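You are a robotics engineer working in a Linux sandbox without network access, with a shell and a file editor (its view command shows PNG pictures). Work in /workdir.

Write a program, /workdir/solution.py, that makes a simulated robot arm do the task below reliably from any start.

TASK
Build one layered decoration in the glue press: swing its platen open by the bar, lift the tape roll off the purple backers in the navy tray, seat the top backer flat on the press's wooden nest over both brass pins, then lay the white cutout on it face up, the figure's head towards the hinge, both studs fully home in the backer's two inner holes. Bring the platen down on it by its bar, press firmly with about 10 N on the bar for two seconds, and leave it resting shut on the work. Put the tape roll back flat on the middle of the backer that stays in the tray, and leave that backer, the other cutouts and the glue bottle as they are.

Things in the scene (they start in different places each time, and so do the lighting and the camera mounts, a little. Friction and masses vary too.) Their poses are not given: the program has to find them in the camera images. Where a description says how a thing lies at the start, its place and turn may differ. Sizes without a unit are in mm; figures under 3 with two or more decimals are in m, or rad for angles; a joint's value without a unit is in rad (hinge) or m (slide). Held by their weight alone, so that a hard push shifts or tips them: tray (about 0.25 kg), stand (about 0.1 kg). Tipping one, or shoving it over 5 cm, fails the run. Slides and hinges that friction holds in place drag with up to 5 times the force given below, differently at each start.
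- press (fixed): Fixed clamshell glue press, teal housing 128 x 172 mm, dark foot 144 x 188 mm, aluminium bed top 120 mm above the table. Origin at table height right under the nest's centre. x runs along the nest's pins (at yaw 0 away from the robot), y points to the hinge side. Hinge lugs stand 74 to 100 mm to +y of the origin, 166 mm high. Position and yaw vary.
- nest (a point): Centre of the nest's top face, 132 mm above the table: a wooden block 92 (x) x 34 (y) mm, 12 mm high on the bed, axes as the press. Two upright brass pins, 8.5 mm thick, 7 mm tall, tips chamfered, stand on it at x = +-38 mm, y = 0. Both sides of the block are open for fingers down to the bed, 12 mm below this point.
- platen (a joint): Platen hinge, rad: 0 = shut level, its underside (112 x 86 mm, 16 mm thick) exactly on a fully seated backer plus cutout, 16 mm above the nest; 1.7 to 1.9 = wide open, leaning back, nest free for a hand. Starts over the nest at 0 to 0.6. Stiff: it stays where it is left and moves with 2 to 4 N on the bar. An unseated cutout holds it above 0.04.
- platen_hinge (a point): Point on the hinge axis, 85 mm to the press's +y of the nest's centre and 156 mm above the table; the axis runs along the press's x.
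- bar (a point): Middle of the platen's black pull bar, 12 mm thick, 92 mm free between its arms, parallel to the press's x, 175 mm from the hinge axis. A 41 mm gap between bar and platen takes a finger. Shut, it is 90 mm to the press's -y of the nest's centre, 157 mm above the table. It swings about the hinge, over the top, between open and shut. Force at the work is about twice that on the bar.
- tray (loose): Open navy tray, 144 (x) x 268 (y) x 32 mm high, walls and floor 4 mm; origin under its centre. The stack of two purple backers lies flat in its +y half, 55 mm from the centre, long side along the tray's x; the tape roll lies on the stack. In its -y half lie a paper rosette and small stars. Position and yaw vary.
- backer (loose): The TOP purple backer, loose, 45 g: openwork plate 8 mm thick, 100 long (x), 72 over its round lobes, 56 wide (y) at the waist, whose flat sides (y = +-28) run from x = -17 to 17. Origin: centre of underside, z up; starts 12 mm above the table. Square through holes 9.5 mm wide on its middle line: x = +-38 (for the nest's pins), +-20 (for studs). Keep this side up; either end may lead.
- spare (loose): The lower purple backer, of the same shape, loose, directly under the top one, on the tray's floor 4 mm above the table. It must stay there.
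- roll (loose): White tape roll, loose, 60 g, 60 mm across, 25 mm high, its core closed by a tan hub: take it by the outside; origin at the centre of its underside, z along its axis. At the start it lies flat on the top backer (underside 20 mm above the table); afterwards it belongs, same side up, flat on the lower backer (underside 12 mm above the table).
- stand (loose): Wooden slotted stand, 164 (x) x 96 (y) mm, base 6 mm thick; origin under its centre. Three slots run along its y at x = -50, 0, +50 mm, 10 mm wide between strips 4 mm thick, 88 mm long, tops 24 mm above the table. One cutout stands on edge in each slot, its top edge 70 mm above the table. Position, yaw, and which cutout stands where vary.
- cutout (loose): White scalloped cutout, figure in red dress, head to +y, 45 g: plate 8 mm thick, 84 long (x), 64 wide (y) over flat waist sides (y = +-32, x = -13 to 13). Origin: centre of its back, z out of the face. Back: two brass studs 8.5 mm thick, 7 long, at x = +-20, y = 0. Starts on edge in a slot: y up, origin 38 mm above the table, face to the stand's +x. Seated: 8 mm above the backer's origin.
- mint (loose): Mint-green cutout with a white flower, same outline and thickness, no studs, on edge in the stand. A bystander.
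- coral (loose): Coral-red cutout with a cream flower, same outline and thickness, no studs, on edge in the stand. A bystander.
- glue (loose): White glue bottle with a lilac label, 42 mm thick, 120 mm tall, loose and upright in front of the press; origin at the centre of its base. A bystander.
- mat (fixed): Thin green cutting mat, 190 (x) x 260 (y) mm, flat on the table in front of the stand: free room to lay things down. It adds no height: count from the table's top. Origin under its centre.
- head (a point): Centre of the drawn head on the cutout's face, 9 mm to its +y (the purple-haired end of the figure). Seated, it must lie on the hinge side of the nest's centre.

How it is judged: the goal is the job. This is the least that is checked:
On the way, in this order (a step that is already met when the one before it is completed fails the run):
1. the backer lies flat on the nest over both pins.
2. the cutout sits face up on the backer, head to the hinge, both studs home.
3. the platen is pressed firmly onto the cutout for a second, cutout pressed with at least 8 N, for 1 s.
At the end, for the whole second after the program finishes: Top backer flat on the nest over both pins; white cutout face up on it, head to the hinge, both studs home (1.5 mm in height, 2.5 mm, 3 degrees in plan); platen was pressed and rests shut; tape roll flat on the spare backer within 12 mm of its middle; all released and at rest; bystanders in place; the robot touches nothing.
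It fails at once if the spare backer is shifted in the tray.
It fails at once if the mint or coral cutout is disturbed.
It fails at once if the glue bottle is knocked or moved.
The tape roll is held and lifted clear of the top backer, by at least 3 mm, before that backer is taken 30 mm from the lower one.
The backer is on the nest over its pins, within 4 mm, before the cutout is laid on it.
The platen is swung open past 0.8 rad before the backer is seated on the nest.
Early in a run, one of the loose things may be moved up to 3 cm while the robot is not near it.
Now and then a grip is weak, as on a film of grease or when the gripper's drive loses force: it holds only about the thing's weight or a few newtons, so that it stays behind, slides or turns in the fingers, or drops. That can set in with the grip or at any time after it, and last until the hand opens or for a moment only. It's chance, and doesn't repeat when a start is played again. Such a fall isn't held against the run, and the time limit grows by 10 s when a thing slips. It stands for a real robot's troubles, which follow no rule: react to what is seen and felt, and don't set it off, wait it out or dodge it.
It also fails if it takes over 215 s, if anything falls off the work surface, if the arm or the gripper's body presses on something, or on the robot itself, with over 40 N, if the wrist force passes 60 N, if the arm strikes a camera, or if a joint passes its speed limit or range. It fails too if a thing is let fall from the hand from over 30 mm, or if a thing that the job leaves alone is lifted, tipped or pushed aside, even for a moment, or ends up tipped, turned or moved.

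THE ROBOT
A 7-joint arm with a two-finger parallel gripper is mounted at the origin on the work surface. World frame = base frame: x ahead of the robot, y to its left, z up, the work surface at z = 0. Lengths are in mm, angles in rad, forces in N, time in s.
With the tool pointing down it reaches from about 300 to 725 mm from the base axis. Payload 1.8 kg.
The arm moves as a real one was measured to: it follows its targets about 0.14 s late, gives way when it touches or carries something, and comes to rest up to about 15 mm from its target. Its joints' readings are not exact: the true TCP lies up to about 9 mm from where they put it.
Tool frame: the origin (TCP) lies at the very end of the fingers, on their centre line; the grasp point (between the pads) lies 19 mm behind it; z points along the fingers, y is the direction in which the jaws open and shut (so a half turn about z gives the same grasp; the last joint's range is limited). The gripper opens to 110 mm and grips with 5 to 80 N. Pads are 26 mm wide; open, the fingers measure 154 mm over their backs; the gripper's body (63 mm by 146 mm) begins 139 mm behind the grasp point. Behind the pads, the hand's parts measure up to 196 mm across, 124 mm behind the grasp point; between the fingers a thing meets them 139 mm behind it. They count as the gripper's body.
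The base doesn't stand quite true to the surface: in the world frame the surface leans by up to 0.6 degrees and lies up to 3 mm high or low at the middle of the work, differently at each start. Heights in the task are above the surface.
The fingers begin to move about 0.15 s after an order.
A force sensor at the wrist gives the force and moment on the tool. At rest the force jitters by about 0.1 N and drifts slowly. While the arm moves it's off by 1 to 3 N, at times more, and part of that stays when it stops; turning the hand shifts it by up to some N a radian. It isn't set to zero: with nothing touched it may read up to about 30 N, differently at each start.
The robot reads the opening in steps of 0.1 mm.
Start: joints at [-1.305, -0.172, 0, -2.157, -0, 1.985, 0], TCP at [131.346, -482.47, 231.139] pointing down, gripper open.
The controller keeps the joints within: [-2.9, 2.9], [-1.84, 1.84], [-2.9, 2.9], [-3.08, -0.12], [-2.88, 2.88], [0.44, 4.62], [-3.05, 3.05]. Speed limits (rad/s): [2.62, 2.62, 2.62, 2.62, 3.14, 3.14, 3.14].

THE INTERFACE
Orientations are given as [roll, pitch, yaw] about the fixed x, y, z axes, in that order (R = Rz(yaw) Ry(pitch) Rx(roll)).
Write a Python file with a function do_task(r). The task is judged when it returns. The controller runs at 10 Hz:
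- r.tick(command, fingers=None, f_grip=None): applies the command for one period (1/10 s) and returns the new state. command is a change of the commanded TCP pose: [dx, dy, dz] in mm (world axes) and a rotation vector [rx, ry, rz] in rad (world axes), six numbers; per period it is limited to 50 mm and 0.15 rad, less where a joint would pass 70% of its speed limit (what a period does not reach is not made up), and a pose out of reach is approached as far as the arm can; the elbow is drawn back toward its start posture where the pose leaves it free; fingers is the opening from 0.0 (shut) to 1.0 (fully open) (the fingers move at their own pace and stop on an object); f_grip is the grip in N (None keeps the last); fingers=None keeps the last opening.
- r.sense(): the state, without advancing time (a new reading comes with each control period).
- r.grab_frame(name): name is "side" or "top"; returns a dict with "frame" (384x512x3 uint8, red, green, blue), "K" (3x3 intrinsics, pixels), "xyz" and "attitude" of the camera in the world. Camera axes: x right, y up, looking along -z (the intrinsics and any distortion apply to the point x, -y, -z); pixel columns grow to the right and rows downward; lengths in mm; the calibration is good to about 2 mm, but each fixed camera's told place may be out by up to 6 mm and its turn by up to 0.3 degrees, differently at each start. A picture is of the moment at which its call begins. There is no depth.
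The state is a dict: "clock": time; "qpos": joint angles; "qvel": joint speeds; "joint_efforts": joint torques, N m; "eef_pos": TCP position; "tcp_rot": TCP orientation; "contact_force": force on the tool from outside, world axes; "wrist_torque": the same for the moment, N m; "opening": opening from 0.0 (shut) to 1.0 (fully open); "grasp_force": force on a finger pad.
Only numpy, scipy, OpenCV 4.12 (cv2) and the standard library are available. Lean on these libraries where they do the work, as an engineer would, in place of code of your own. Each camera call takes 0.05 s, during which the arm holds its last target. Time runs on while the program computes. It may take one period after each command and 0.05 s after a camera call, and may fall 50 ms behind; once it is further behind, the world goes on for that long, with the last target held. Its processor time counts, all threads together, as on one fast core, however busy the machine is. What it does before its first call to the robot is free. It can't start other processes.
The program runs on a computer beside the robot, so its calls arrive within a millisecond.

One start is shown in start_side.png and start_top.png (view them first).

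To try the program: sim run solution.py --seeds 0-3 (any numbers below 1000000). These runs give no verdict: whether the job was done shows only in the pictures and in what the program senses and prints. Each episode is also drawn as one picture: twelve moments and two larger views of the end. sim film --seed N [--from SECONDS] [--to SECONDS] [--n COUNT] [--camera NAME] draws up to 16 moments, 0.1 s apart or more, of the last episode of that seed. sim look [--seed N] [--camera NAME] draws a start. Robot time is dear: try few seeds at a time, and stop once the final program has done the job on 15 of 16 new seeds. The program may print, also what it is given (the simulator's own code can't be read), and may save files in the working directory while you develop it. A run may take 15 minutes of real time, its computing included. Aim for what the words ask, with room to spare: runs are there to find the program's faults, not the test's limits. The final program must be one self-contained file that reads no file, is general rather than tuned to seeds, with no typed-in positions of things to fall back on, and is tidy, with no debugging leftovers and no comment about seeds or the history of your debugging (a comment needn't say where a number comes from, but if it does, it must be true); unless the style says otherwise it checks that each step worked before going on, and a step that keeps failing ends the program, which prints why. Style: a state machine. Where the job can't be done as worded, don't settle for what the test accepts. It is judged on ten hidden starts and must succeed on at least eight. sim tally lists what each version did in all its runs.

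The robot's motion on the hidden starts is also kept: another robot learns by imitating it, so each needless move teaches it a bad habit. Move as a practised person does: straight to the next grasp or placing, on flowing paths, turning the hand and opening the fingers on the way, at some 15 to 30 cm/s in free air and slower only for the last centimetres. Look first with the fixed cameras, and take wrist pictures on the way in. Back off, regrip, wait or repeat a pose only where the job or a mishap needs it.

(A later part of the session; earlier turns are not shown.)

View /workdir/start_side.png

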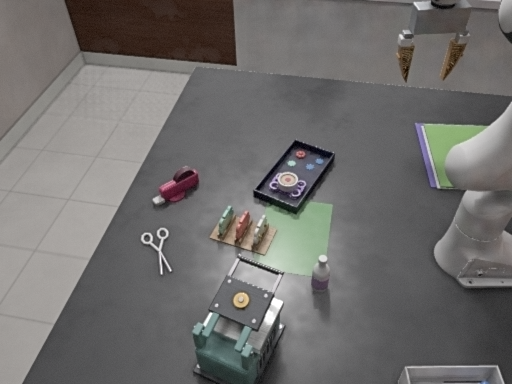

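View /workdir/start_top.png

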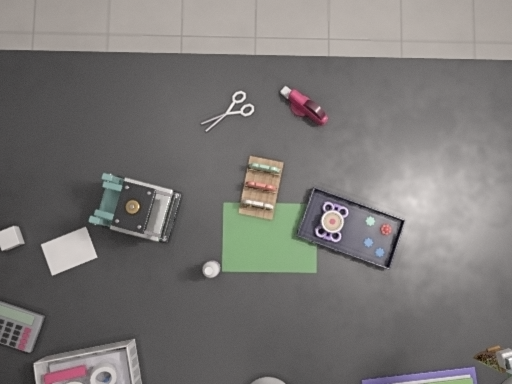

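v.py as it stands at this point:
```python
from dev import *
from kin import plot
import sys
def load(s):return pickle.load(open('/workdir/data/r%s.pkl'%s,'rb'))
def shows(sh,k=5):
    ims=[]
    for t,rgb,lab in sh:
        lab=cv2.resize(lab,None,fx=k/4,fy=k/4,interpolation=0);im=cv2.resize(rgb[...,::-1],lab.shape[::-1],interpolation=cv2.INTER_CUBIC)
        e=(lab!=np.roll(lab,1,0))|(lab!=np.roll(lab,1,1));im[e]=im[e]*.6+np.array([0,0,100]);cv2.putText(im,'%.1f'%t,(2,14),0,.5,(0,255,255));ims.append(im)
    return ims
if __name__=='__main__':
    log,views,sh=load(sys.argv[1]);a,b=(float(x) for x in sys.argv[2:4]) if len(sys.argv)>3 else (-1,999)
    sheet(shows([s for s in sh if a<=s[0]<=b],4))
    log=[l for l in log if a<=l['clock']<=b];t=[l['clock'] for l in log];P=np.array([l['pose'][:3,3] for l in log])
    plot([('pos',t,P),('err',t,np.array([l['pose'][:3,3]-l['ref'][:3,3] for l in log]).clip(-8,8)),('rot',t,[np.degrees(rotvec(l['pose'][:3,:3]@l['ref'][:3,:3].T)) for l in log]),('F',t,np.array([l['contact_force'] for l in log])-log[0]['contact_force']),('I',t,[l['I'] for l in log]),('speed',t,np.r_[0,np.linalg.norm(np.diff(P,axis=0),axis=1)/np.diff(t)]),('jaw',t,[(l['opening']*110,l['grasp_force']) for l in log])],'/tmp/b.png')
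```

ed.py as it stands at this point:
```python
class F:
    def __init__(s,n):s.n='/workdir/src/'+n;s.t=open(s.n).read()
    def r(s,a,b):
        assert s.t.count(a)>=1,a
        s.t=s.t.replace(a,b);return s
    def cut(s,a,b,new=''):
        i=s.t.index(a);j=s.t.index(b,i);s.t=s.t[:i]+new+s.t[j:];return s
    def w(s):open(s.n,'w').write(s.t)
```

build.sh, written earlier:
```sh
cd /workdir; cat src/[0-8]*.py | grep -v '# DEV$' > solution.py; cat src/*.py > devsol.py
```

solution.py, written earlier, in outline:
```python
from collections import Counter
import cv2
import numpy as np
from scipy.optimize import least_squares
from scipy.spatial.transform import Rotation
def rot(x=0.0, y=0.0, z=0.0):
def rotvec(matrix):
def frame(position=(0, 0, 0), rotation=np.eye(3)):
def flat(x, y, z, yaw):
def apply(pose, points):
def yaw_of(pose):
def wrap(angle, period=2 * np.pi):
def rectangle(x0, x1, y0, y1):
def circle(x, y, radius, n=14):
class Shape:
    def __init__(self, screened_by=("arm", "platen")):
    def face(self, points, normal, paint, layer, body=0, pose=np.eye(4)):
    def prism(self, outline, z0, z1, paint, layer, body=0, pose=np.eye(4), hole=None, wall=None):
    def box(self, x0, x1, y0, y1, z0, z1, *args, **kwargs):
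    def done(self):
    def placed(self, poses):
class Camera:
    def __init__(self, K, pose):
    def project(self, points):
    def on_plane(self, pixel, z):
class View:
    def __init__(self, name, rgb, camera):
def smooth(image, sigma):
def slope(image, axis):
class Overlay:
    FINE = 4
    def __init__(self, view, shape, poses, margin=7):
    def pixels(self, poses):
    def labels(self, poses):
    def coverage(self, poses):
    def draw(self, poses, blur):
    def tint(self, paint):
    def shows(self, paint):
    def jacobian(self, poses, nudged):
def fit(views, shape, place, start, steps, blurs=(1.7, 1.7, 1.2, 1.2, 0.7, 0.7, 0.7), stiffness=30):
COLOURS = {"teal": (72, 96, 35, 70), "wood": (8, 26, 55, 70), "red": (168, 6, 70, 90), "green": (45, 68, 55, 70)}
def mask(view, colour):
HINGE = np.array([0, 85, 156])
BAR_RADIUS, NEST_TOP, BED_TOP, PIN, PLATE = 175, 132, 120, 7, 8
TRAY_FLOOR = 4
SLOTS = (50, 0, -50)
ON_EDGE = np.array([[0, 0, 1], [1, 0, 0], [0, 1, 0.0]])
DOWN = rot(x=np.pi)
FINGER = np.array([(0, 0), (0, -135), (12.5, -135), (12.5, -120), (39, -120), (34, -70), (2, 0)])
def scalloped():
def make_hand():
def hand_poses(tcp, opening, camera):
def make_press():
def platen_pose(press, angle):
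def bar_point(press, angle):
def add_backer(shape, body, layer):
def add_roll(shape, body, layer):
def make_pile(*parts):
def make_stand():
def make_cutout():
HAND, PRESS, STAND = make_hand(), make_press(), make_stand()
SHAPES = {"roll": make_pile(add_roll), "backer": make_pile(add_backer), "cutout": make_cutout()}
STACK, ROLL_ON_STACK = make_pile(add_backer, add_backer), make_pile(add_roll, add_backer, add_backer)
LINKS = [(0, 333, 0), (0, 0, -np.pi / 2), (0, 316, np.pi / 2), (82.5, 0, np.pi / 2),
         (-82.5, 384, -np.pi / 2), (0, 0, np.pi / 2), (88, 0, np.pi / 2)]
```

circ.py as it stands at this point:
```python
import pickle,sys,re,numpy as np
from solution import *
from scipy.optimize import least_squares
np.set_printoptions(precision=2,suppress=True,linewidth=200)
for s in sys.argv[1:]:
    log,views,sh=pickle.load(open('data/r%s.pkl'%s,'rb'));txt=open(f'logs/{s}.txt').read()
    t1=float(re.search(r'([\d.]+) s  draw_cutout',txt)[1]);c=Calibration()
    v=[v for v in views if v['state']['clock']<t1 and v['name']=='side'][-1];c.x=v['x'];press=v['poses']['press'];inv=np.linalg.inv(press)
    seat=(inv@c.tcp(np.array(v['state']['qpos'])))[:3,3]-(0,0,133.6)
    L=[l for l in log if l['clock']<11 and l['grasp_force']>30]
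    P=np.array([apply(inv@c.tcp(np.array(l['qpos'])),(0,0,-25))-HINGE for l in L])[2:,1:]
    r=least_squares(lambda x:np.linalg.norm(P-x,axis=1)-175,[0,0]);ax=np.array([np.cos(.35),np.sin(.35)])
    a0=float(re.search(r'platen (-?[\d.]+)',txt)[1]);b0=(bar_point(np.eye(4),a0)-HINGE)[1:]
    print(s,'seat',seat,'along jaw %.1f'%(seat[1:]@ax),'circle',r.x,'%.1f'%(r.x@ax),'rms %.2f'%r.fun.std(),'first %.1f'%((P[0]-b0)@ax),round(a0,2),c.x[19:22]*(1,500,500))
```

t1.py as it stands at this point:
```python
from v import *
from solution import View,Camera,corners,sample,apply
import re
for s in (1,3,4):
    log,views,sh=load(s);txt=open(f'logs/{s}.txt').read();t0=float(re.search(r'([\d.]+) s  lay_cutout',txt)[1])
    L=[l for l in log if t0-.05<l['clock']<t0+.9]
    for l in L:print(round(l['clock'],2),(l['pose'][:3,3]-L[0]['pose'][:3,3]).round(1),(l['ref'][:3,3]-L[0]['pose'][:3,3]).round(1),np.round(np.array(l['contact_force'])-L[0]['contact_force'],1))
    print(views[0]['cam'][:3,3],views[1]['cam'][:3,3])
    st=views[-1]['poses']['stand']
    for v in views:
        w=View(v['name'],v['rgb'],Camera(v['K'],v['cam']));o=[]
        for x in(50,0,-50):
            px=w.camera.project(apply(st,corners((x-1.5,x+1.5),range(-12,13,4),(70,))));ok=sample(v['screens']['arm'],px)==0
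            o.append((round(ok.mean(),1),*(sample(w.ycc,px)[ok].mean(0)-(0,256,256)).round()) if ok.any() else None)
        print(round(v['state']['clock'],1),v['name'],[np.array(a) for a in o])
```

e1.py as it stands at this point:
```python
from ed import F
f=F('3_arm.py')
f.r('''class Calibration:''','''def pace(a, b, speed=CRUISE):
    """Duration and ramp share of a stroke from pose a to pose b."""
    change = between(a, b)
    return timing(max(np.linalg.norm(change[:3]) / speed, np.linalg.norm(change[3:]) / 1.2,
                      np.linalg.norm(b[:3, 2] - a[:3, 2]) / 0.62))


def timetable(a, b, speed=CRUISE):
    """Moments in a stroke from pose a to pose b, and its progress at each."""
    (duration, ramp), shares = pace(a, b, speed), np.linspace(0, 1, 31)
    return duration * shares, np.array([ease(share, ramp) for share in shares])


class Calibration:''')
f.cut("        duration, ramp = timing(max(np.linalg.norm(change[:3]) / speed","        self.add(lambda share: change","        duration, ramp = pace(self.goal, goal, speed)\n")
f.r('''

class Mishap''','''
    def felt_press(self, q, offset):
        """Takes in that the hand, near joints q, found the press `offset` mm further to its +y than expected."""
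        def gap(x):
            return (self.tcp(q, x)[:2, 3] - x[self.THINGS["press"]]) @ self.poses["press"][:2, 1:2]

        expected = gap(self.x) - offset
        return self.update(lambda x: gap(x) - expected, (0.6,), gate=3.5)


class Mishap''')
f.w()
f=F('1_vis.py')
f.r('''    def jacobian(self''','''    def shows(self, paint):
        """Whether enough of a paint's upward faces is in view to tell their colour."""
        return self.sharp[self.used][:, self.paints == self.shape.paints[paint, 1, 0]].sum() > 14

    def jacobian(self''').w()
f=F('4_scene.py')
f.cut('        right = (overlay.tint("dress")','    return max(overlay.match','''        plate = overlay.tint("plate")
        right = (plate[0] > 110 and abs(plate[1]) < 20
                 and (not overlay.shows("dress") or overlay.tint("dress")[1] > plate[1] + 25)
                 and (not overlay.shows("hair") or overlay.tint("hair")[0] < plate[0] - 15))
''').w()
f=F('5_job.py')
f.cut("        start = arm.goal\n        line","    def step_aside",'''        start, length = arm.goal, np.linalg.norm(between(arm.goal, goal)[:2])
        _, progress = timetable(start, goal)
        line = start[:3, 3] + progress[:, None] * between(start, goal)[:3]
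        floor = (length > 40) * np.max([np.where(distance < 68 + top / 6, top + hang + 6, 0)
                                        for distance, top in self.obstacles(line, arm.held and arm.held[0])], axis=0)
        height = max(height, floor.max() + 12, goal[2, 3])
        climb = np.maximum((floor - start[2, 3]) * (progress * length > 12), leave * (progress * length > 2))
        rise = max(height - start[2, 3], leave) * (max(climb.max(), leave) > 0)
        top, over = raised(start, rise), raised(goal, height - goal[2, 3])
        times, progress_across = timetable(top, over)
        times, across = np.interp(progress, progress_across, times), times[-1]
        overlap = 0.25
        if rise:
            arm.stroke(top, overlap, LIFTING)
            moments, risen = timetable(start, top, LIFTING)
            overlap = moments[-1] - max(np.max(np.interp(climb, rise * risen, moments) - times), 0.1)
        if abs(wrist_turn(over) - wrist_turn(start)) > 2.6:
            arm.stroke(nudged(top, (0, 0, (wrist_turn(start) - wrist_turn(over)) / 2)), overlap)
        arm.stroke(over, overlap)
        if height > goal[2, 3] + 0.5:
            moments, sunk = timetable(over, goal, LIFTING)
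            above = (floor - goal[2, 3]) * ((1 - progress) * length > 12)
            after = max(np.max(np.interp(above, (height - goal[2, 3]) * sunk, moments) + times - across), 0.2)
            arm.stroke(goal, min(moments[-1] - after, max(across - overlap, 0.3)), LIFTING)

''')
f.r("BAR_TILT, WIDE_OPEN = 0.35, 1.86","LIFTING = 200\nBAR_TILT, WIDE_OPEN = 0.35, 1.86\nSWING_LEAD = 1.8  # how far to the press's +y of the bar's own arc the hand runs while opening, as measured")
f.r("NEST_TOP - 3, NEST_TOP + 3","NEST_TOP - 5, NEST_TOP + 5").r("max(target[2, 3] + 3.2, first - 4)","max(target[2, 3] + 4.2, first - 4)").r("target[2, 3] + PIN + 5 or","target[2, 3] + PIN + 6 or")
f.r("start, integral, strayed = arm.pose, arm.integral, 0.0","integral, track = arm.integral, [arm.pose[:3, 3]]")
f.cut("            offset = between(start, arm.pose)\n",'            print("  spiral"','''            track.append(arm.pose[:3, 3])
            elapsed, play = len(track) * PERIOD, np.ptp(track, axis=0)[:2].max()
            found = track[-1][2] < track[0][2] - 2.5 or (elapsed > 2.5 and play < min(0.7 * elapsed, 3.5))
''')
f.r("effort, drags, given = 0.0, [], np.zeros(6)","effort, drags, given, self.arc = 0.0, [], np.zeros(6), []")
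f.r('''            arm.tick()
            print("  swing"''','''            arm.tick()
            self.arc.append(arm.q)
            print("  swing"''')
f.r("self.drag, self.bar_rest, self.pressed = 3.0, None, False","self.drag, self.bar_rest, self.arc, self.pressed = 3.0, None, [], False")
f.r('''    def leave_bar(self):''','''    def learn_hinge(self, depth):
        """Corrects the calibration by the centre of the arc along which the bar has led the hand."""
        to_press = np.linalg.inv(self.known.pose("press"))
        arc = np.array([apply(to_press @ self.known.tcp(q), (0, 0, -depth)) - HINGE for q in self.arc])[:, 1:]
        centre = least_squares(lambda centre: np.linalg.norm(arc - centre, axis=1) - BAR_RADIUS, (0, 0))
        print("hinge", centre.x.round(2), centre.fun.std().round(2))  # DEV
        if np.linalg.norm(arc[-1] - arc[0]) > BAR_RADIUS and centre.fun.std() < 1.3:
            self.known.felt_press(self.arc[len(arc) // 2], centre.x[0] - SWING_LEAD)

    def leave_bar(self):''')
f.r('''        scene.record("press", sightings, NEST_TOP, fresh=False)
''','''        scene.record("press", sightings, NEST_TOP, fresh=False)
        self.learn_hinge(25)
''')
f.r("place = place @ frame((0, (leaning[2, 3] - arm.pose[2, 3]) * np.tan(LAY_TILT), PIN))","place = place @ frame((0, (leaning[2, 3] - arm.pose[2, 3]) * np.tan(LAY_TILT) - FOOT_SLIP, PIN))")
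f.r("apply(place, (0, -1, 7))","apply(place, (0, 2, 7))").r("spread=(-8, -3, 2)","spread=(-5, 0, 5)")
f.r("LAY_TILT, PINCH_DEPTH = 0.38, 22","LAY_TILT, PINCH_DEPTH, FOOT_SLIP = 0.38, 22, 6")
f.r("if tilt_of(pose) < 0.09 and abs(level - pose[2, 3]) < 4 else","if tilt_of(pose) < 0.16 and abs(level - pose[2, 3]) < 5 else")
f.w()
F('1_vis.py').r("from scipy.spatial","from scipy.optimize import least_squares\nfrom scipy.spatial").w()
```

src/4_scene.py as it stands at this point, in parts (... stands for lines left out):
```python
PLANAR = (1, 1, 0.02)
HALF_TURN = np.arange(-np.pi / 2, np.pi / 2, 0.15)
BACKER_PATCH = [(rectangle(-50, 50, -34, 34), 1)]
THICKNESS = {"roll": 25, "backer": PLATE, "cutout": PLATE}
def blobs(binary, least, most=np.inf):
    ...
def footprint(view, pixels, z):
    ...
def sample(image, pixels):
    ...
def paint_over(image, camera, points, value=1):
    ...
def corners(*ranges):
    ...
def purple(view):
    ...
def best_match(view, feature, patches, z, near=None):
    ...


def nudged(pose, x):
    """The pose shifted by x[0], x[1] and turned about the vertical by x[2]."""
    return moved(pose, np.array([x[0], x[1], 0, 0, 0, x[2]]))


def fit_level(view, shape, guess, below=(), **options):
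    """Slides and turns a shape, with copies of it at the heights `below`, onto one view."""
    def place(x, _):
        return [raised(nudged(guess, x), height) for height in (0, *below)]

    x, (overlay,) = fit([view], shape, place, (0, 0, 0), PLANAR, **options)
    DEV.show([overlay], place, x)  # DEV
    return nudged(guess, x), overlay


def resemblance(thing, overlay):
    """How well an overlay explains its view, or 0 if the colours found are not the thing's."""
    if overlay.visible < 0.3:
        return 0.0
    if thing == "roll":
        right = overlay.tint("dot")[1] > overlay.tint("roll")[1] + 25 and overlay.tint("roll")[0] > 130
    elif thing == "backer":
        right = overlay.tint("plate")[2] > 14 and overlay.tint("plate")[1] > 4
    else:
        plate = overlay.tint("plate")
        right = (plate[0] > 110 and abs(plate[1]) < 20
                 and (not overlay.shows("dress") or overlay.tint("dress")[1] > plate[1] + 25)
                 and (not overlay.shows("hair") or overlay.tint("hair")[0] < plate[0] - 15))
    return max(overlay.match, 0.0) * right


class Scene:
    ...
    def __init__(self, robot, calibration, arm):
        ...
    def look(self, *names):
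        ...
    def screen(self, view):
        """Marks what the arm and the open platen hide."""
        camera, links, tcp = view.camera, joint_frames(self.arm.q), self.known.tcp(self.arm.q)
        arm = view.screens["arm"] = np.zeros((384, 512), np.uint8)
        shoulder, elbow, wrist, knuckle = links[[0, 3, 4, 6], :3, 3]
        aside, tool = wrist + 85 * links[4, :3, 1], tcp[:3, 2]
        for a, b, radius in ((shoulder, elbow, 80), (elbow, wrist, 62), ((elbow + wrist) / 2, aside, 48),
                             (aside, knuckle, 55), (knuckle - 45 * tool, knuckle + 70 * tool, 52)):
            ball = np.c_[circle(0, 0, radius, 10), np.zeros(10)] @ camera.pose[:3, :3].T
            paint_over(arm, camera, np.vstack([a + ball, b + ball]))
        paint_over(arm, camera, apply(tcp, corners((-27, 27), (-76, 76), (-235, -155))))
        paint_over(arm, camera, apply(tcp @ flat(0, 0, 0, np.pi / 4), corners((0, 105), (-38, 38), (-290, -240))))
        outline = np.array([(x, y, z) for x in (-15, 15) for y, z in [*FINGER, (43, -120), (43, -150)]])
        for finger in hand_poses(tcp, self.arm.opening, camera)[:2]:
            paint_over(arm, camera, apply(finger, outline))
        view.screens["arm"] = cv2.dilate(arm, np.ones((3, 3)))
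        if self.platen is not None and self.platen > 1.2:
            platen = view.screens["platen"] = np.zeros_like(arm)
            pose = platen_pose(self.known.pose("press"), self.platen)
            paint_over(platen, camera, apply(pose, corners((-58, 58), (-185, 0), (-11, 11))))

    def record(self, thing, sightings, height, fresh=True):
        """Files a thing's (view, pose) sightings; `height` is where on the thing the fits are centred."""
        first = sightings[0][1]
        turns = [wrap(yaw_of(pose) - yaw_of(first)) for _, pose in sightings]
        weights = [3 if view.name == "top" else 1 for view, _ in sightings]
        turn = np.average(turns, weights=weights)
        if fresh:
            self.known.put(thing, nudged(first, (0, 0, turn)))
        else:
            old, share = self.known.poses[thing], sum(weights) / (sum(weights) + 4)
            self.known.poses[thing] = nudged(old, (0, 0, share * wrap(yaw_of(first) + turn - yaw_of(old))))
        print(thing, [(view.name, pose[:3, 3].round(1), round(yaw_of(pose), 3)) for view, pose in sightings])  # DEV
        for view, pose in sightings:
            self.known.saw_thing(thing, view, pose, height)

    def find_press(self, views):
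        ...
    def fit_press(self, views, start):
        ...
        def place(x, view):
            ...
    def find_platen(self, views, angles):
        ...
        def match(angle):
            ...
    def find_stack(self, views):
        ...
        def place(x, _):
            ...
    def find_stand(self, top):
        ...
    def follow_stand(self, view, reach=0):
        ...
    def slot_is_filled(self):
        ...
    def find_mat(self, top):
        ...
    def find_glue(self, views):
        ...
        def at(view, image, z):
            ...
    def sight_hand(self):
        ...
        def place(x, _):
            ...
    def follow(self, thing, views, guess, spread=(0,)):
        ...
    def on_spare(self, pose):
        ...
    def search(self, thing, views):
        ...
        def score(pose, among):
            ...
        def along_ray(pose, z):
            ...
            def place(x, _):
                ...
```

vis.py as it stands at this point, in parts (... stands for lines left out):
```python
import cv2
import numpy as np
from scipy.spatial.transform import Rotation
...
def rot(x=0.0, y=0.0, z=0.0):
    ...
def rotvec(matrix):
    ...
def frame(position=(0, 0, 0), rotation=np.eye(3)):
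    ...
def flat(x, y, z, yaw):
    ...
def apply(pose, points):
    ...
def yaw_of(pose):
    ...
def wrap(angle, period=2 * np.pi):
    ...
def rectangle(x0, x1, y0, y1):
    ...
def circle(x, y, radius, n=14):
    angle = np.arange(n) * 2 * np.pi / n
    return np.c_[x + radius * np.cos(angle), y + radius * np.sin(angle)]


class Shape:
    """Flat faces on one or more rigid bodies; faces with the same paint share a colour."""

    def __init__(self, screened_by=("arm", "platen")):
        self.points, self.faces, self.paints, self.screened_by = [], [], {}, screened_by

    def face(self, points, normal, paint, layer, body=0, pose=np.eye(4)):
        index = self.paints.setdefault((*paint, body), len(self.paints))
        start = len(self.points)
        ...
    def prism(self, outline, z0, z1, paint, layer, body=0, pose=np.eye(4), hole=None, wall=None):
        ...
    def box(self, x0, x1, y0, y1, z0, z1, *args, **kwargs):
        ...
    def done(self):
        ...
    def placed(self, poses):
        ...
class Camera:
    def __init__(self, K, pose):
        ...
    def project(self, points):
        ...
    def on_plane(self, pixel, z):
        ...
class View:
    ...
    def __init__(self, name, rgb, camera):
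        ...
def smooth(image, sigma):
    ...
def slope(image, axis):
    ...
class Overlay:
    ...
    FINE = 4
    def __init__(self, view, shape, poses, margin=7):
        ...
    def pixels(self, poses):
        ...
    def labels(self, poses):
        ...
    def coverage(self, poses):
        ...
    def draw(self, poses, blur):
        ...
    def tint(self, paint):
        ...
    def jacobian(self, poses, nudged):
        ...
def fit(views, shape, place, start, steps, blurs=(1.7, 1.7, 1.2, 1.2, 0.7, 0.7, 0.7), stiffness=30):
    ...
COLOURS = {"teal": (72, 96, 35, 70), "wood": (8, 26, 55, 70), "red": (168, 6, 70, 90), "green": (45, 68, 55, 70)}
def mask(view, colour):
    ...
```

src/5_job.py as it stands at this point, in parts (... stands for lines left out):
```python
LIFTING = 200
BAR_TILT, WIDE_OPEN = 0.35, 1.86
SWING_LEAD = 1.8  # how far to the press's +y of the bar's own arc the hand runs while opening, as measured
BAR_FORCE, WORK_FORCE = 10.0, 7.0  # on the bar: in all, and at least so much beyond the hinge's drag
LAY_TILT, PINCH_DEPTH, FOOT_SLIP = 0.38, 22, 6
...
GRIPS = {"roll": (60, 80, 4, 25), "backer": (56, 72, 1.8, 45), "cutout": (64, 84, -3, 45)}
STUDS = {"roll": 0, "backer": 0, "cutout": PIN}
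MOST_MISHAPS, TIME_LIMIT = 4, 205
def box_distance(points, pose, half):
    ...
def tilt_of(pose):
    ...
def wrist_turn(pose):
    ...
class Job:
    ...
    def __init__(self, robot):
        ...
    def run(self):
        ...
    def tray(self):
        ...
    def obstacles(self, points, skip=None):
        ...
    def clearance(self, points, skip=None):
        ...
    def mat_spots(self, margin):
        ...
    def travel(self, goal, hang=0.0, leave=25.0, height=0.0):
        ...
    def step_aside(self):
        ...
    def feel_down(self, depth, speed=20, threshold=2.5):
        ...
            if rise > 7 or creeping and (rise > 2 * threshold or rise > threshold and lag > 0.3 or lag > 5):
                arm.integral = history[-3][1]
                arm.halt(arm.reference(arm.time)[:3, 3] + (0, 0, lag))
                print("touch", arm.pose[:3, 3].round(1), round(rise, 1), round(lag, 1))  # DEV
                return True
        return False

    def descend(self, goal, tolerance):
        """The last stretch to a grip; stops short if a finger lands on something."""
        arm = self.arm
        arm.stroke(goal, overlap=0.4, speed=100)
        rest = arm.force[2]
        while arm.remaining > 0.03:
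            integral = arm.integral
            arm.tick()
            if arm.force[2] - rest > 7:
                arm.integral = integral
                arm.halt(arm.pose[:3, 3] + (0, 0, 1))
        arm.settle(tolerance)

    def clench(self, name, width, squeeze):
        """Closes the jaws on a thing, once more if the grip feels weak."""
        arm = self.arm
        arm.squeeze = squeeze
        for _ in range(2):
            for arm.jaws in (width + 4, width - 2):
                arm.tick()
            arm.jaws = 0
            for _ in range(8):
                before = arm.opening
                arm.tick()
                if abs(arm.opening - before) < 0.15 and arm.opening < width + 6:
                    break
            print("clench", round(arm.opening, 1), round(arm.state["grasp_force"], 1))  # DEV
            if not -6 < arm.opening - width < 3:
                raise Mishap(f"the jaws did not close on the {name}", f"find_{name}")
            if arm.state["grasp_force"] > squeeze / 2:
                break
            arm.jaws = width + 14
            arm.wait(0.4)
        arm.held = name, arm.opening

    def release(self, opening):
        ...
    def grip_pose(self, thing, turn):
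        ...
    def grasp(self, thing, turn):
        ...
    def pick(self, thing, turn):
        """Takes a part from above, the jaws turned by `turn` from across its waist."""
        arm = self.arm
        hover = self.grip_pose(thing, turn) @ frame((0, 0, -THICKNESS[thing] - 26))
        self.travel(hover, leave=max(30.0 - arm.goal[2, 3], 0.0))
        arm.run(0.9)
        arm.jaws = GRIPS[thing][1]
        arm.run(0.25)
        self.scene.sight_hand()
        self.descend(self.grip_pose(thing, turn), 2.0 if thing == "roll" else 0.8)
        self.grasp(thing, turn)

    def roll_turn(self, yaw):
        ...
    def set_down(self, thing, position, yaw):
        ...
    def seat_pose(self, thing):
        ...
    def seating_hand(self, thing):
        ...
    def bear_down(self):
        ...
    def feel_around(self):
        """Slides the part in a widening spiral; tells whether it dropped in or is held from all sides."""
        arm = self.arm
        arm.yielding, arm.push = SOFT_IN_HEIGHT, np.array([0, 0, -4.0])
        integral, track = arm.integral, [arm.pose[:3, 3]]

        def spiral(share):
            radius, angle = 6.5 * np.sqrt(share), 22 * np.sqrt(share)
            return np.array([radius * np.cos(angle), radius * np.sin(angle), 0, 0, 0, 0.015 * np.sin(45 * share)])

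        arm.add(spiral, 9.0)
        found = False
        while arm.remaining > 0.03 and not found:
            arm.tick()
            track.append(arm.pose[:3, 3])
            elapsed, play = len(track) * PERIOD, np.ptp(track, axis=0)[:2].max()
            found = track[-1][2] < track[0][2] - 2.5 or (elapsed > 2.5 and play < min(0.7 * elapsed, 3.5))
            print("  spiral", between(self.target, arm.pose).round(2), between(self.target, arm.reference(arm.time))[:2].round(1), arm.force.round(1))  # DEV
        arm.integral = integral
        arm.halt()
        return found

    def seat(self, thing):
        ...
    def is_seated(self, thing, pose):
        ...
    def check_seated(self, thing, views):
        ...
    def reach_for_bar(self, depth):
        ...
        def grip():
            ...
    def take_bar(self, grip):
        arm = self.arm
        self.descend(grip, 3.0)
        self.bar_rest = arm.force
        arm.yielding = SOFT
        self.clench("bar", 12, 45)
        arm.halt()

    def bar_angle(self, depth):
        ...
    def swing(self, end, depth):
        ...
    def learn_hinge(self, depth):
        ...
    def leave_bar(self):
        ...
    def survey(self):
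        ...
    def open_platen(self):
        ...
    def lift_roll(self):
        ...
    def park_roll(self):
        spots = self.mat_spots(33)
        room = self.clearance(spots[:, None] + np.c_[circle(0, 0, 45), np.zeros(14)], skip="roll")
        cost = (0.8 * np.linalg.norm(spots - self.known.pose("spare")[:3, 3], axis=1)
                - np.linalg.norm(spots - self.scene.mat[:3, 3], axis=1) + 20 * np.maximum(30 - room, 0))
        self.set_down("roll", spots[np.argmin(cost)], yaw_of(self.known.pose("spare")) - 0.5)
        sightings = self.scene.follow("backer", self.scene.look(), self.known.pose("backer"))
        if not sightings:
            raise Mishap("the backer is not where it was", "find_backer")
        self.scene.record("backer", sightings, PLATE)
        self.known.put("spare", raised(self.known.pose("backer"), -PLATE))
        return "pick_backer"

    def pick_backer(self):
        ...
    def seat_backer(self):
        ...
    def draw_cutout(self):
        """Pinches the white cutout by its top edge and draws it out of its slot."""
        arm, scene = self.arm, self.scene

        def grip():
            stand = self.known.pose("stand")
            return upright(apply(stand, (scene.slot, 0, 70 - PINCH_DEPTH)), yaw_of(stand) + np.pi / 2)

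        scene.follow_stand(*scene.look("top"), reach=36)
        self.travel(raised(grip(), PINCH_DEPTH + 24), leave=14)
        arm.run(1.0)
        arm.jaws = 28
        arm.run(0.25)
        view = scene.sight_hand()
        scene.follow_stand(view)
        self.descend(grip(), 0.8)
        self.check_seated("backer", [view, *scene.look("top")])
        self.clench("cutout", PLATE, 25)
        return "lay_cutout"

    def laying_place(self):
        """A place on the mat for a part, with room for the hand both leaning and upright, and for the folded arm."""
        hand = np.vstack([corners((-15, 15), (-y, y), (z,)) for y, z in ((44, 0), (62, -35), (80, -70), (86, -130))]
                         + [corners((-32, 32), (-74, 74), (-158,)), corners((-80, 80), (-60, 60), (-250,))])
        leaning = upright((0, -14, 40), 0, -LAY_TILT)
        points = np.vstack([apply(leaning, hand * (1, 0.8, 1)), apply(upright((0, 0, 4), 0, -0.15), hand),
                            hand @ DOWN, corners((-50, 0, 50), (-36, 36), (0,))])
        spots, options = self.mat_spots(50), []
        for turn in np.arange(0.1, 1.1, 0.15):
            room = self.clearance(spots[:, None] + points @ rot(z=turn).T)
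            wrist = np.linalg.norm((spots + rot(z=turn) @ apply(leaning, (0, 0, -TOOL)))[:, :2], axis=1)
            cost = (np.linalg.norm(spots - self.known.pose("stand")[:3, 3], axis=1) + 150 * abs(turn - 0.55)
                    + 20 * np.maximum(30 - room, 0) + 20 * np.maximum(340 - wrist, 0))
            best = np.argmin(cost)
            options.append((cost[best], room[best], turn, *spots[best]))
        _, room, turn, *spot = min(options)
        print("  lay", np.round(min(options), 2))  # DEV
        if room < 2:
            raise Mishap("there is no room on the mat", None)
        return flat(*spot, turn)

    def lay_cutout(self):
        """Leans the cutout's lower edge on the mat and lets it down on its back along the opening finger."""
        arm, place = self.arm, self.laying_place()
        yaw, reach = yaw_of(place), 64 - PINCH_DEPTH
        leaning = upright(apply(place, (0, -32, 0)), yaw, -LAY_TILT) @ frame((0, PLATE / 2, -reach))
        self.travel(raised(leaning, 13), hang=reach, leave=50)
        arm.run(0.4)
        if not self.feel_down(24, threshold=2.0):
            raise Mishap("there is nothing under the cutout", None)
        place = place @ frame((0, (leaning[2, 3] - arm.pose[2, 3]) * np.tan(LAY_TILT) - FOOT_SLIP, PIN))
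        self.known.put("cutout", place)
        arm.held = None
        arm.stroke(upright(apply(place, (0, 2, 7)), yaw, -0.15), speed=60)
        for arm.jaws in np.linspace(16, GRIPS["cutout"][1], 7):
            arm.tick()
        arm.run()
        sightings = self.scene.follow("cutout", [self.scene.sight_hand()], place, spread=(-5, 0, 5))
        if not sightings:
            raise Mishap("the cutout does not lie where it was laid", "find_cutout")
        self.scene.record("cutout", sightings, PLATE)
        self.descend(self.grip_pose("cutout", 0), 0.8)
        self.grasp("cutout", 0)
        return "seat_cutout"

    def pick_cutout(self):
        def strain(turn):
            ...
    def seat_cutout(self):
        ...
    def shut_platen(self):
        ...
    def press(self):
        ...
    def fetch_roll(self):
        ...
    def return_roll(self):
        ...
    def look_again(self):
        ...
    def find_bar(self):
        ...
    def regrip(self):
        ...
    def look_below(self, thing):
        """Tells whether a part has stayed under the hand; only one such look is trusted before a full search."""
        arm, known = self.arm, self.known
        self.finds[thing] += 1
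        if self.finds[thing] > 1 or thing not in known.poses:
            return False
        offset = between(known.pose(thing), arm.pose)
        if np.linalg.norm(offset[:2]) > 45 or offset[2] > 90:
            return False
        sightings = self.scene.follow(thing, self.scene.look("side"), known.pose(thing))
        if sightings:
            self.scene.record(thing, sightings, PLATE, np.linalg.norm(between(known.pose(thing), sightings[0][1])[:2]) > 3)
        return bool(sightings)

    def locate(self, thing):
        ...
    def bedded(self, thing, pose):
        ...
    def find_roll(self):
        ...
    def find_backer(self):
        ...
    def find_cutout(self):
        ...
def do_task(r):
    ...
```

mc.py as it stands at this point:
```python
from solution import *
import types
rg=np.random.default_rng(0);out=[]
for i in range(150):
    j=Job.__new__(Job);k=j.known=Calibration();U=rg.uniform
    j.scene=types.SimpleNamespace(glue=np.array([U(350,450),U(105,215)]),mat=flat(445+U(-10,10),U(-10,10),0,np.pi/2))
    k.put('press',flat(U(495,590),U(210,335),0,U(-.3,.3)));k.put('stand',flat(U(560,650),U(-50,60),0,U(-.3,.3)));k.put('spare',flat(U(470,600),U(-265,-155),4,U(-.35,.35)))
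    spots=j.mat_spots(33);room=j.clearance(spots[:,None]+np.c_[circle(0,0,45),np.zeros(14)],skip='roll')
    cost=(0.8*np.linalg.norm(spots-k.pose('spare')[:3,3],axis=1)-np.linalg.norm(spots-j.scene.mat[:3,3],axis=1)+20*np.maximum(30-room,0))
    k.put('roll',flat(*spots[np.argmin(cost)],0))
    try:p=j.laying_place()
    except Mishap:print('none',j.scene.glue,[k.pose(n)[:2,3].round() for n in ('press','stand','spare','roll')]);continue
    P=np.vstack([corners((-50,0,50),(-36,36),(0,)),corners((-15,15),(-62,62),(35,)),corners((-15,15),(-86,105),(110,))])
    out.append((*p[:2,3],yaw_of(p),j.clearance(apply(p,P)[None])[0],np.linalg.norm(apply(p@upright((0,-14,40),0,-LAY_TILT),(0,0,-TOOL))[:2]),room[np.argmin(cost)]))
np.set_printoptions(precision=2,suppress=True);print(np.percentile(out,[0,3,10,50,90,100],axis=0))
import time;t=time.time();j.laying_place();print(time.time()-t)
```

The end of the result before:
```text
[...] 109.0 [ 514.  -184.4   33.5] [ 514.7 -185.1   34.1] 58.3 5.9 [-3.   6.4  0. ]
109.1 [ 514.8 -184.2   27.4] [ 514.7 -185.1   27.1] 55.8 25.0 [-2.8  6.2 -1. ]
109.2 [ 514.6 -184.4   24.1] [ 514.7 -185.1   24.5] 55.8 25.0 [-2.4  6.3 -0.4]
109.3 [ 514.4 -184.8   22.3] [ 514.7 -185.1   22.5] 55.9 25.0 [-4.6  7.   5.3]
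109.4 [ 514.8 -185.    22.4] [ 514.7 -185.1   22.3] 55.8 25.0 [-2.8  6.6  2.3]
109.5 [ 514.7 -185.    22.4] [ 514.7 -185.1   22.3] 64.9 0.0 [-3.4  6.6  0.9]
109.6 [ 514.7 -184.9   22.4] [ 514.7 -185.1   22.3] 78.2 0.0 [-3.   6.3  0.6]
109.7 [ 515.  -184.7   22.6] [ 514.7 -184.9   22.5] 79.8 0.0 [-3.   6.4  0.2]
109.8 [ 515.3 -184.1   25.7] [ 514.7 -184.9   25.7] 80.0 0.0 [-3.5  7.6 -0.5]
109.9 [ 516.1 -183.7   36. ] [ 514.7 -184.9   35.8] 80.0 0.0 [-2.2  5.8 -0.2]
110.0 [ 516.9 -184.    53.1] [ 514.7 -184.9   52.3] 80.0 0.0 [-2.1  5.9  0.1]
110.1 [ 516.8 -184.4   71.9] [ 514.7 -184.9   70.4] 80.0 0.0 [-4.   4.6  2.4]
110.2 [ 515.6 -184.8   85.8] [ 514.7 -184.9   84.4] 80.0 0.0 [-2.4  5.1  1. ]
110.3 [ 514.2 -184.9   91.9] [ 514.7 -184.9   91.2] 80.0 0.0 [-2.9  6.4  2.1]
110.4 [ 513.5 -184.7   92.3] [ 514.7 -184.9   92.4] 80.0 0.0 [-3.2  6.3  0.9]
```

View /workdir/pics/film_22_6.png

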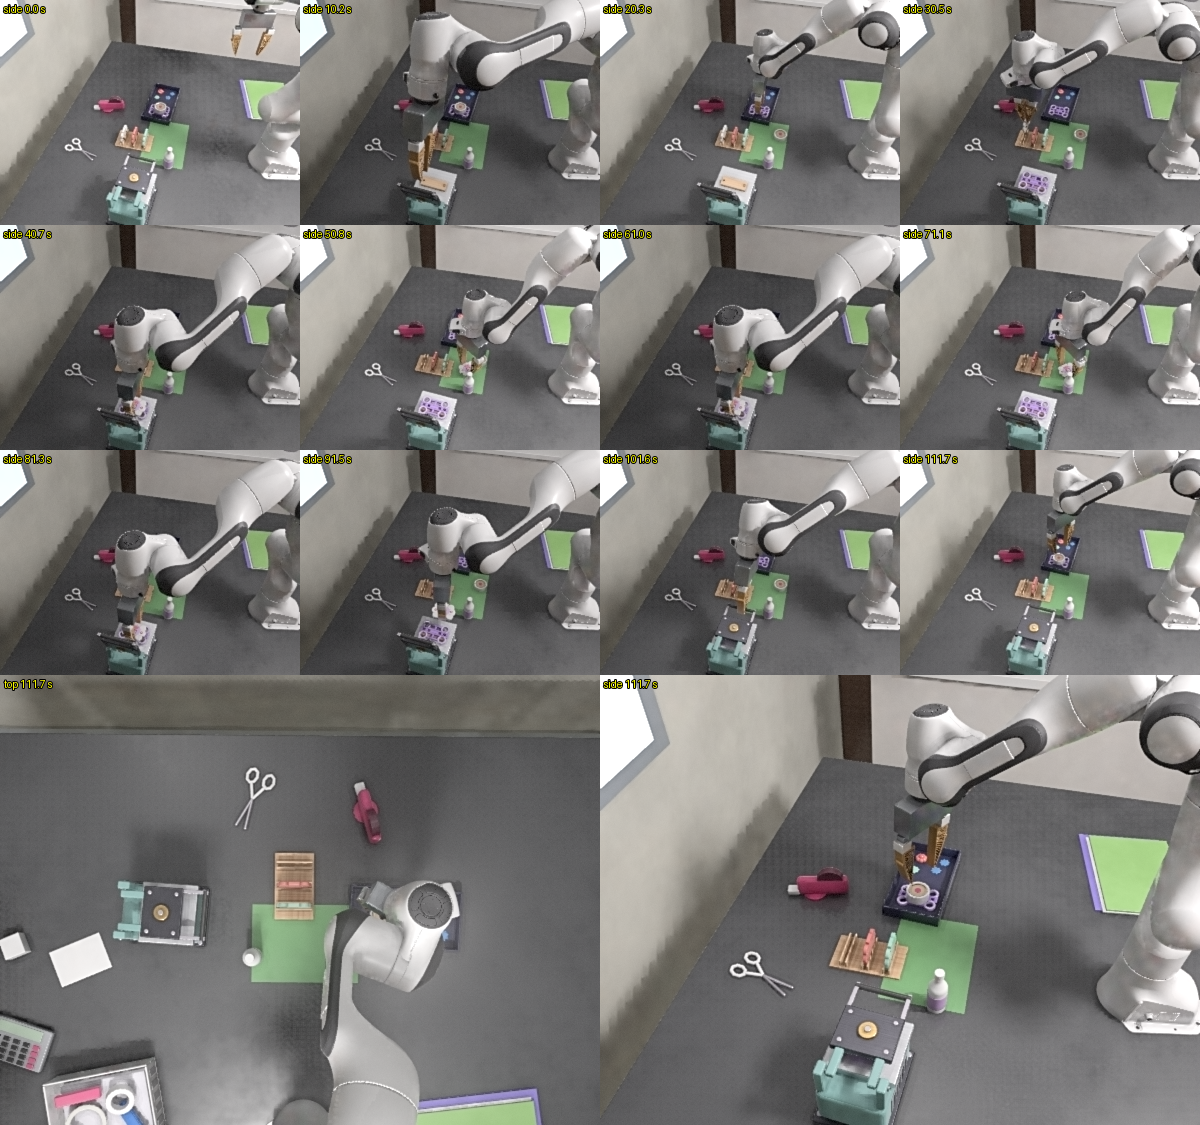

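```bash
cd /workdir && cat > t2.py <<'E'
from v import load,sheet,show
import solution as S,re,cv2,sys
from solution import *
np.set_printoptions(precision=2,suppress=True,linewidth=200)
ims=[]
for s in map(int,sys.argv[1:]):
    log,views,sh=load(s);txt=open(f'logs/{s}.txt').read();t0=float(re.search(r'([\d.]+) s  lay_cutout',txt)[1])
    v=[v for v in views if v['state']['clock']>t0+1 and v['name']=='side'][0]
    w=View('side',v['rgb'],Camera(v['K'],v['cam']));w.screens=v['screens'];g=v['poses']['cutout']
    p=g
    for i in range(4):
        p,o=fit_level(w,SHAPES['cutout'],p);print(s,(np.linalg.inv(g)@p)[:3,3],round(yaw_of(p)-yaw_of(g),3),round(o.match,2))
    o=Overlay(w,SHAPES['cutout'],[p],22);ims+=[cv2.resize(w.rgb[o.low[1]:o.high[1],o.low[0]:o.high[0],::-1],None,fx=5,fy=5,interpolation=2),show(o,[p],5)]
    for r in(-.24,.24):
        q=p@frame((0,0,0),rot(x=r));q,o=fit_level(w,SHAPES['cutout'],q);q,o=fit_level(w,SHAPES['cutout'],q);print('   tilt',r,(np.linalg.inv(g)@q)[:3,3],round(yaw_of(q)-yaw_of(g),3),round(o.match,2))
sheet(ims)
E
python3 t2.py 2 5 6 7
```

View /tmp/a.png

```text
2 [ 2.77 -9.56  0.  ] 0.014 0.92
2 [ 2.6  -9.56  0.  ] 0.019 0.91
2 [ 2.61 -9.57  0.  ] 0.021 0.91
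2 [ 2.61 -9.56  0.  ] 0.021 0.91
   tilt -0.24 [  3.61 -11.68   0.  ] 0.015 0.89
   tilt 0.24 [  0.57 -10.52   0.  ] 0.029 0.9
5 [-4.1 -6.1  0. ] -0.047 0.85
5 [-4.15 -6.11  0.  ] -0.043 0.85
5 [-4.11 -6.18  0.  ] -0.048 0.85
5 [-4.14 -6.13  0.  ] -0.043 0.85
   tilt -0.24 [-4.24 -9.63  0.  ] -0.03 0.8
   tilt 0.24 [-3.63 -7.61  0.  ] -0.058 0.83
6 [ -0.7  -14.28   0.  ] 0.041 0.79
6 [ -1.53 -16.64   0.  ] 0.001 0.89
6 [ -1.69 -16.88   0.  ] 0.005 0.89
6 [ -1.71 -16.86   0.  ] 0.001 0.89
   tilt -0.24 [ -0.74 -18.85   0.  ] 0.027 0.85
   tilt 0.24 [ -3.11 -15.39   0.  ] 0.0 0.83
7 [ -0.09 -12.2    0.  ] 0.039 0.91
7 [ -1.11 -12.83   0.  ] 0.028 0.92
7 [ -1.32 -13.06   0.  ] 0.022 0.92
7 [ -1.35 -13.18   0.  ] 0.02 0.92
   tilt -0.24 [ -1.81 -17.23   0.  ] 0.025 0.91
   tilt 0.24 [ -2.39 -12.58   0.  ] 0.02 0.88
```

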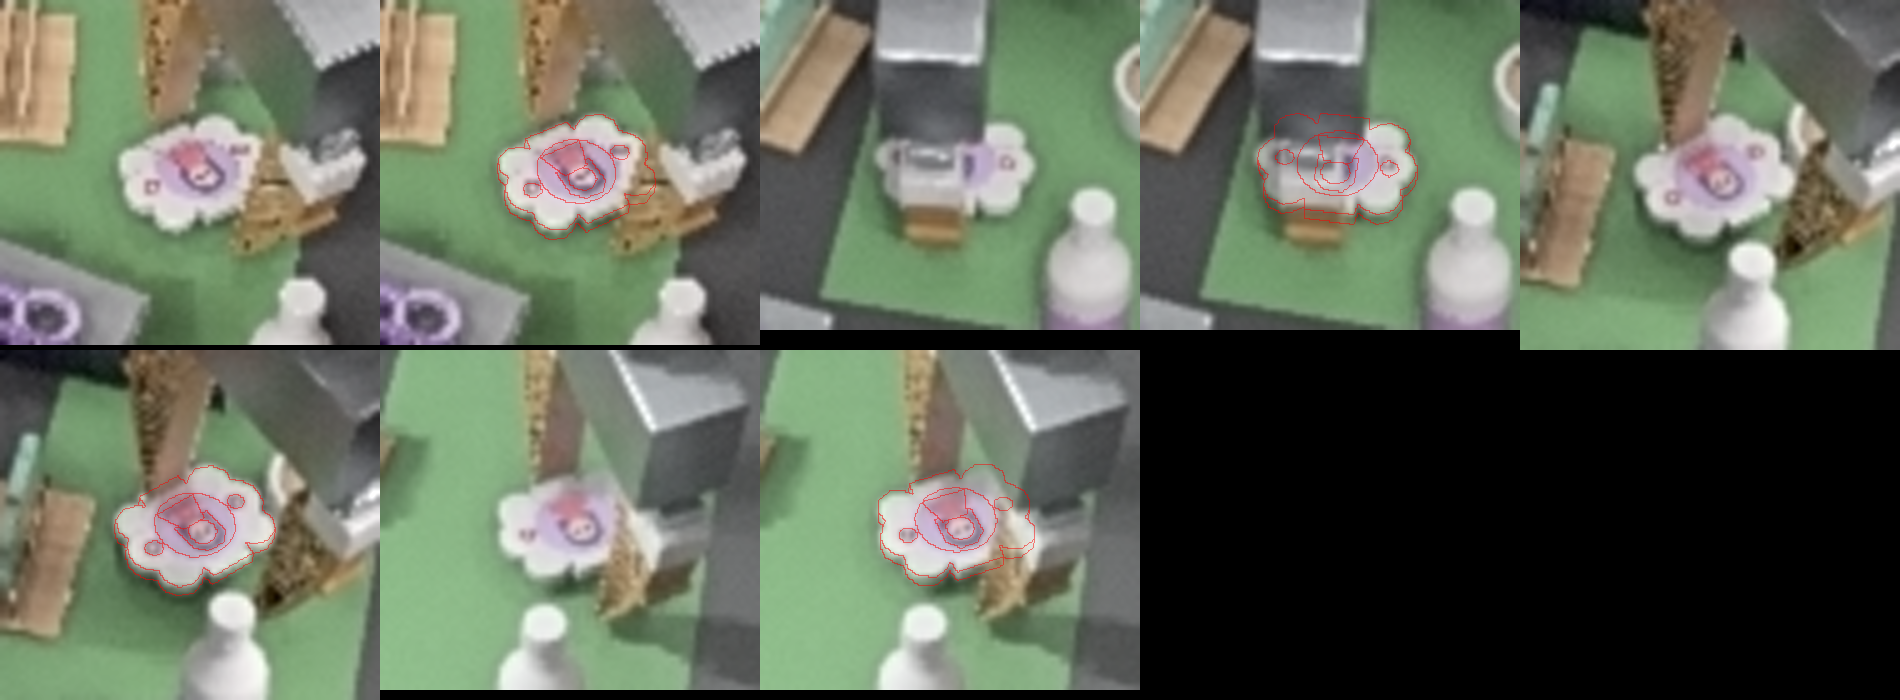

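```bash
cd /workdir && cat > e1.py <<'E'
from ed import F
f=F('4_scene.py')
f.cut('def fit_level','def resemblance','''def fit_level(view, shape, guess, below=()):
    """Slides and turns a shape, with copies of it at the heights `below`, onto one view; again if it went far."""
    def place(x, _):
        return [raised(nudged(guess, x), height) for height in (0, *below)]

    for _ in range(4):
        x, (overlay,) = fit([view], shape, place, (0, 0, 0), PLANAR)
        DEV.show([overlay], place, x)  # DEV
        guess = nudged(guess, x)
        if np.max(abs(x) / PLANAR) < 3:
            break
    return guess, overlay


''')
f.r('"""Marks what the arm and the open platen hide."""','"""Marks what the arm, the open platen and the glue bottle hide."""')
f.r('''
    def record(self''','''        if self.glue is not None:
            glue = view.screens["glue"] = np.zeros_like(arm)
            rings = [np.c_[circle(*self.glue, radius), np.full(14, z)] for radius, z in ((25, 0), (25, 85), (14, 122))]
            paint_over(glue, camera, np.vstack(rings))

    def record(self''')
f.w()
F('1_vis.py').r('screened_by=("arm", "platen")','screened_by=("arm", "platen", "glue")').w()
f=F('5_job.py')
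f.r("LAY_TILT, PINCH_DEPTH, FOOT_SLIP = 0.38, 22, 6","LAY_TILT, LAY_OPENING, PINCH_DEPTH = 0.45, 94, 22")
f.cut('        hand = np.vstack([corners((-15, 15)','            best = np.argmin(cost)','''        hand = np.vstack([corners((-15, 15), (-y, y), (z,)) for y, z in ((49, 0), (67, -35), (82, -70), (90, -130))]
                         + [corners((-32, 32), (-74, 74), (-158,)), corners((-80, 80), (-60, 60), (-250,))])
        leaning = upright((0, -8, 35), 0, -LAY_TILT)
        points = np.vstack([apply(leaning, hand), hand @ DOWN, corners((-50, 0, 50), (-36, 36), (0,))])
        spots, options, side = self.mat_spots(45), [], self.known.camera("side")
        behind_glue = side.on_plane(side.project((*self.scene.glue, 115)), 15)
        hidden = np.maximum(45 - np.linalg.norm(spots - behind_glue, axis=1), 0)
        for turn in np.arange(-0.05, 1.1, 0.15):
            room = self.clearance(spots[:, None] + points @ rot(z=turn).T)
            wrist = np.linalg.norm((spots + rot(z=turn) @ apply(leaning, (0, 0, -TOOL)))[:, :2], axis=1)
            cost = (np.linalg.norm(spots - self.known.pose("stand")[:3, 3], axis=1) + 150 * abs(turn - 0.6)
                    + 20 * np.maximum(25 - room, 0) + 20 * np.maximum(340 - wrist, 0) + 3 * hidden)
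''')
f.cut("        place = place @ frame((0, (leaning",'        if not sightings:\n            raise Mishap("the cutout does not lie','''        place = place @ frame((0, (leaning[2, 3] - arm.pose[2, 3]) * np.tan(LAY_TILT) - 4, PIN))
        self.known.put("cutout", place)
        arm.held = None
        arm.stroke(arm.goal @ frame((0, -11, 0)), speed=20)
        for arm.jaws in np.linspace(16, LAY_OPENING, 8):
            arm.tick()
        arm.run()
        sightings = self.scene.follow("cutout", [self.scene.sight_hand()], place, spread=(-7, 0, 7))
''')
f.r('''        self.descend(self.grip_pose("cutout", 0), 0.8)
''','''        self.descend(self.grip_pose("cutout", 0), 0.8, GRIPS["cutout"][0])
''')
f.r('''    def descend(self, goal, tolerance):
        """The last stretch to a grip; stops short if a finger lands on something."""''','''    def descend(self, goal, tolerance, width):
        """The last stretch to a grip, narrowing the jaws at its end; stops short if a finger lands on something."""''')
f.r('''            integral = arm.integral
            arm.tick()
            if arm.force''','''            integral = arm.integral
            if arm.remaining < 0.25:
                arm.jaws = width + 10
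            arm.tick()
            if arm.force''')
f.r('2.0 if thing == "roll" else 0.8)','2.0 if thing == "roll" else 0.8, GRIPS[thing][0])').r("self.descend(grip, 3.0)","self.descend(grip, 3.0, 12)").r("self.descend(grip(), 0.8)","self.descend(grip(), 0.8, PLATE)")
f.r("for arm.jaws in (width + 4, width - 2):","for arm.jaws in (width + 3, width - 3):")
f.r("self.scene.record(thing, sightings, PLATE, np.linalg.norm(between(known.pose(thing), sightings[0][1])[:2]) > 3)","self.scene.record(thing, sightings, PLATE)")
f.r('''"""Slides the part in a widening spiral;''','''"""Slides and twists the part in a widening spiral;''')
f.r("0, 0, 0, 0.015 * np.sin(45 * share)])","0, 0, 0, 0.1 * share ** 0.7 * np.sin(40 * share)])")
f.w()
E
python3 e1.py; sh build.sh; sed -i "s/    spots=j.mat_spots/    k.told['side']=(np.array([[400,0,256],[0,400,192],[0,0,1.]]),frame((370,800,990),rot(z=np.pi)@rot(x=.8)))\n    spots=j.mat_spots/; s/(-86,105),(110,)/(-86,128),(112,)/; s/(0,-14,40)/(0,-8,35)/" mc.py; python3 mc.py
```

```text
[[385.12 -80.7   -0.05   6.41 338.84  29.13]
 [393.44 -56.3   -0.05  10.27 339.78  29.78]
 [397.47 -24.86   0.1   14.39 344.21  30.75]
 [437.79  19.21   0.55  25.92 376.01  35.27]
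 [477.86  57.78   0.85  30.59 465.55  41.16]
 [500.13  93.26   1.    34.4  524.19  44.22]]
0.019974231719970703
```

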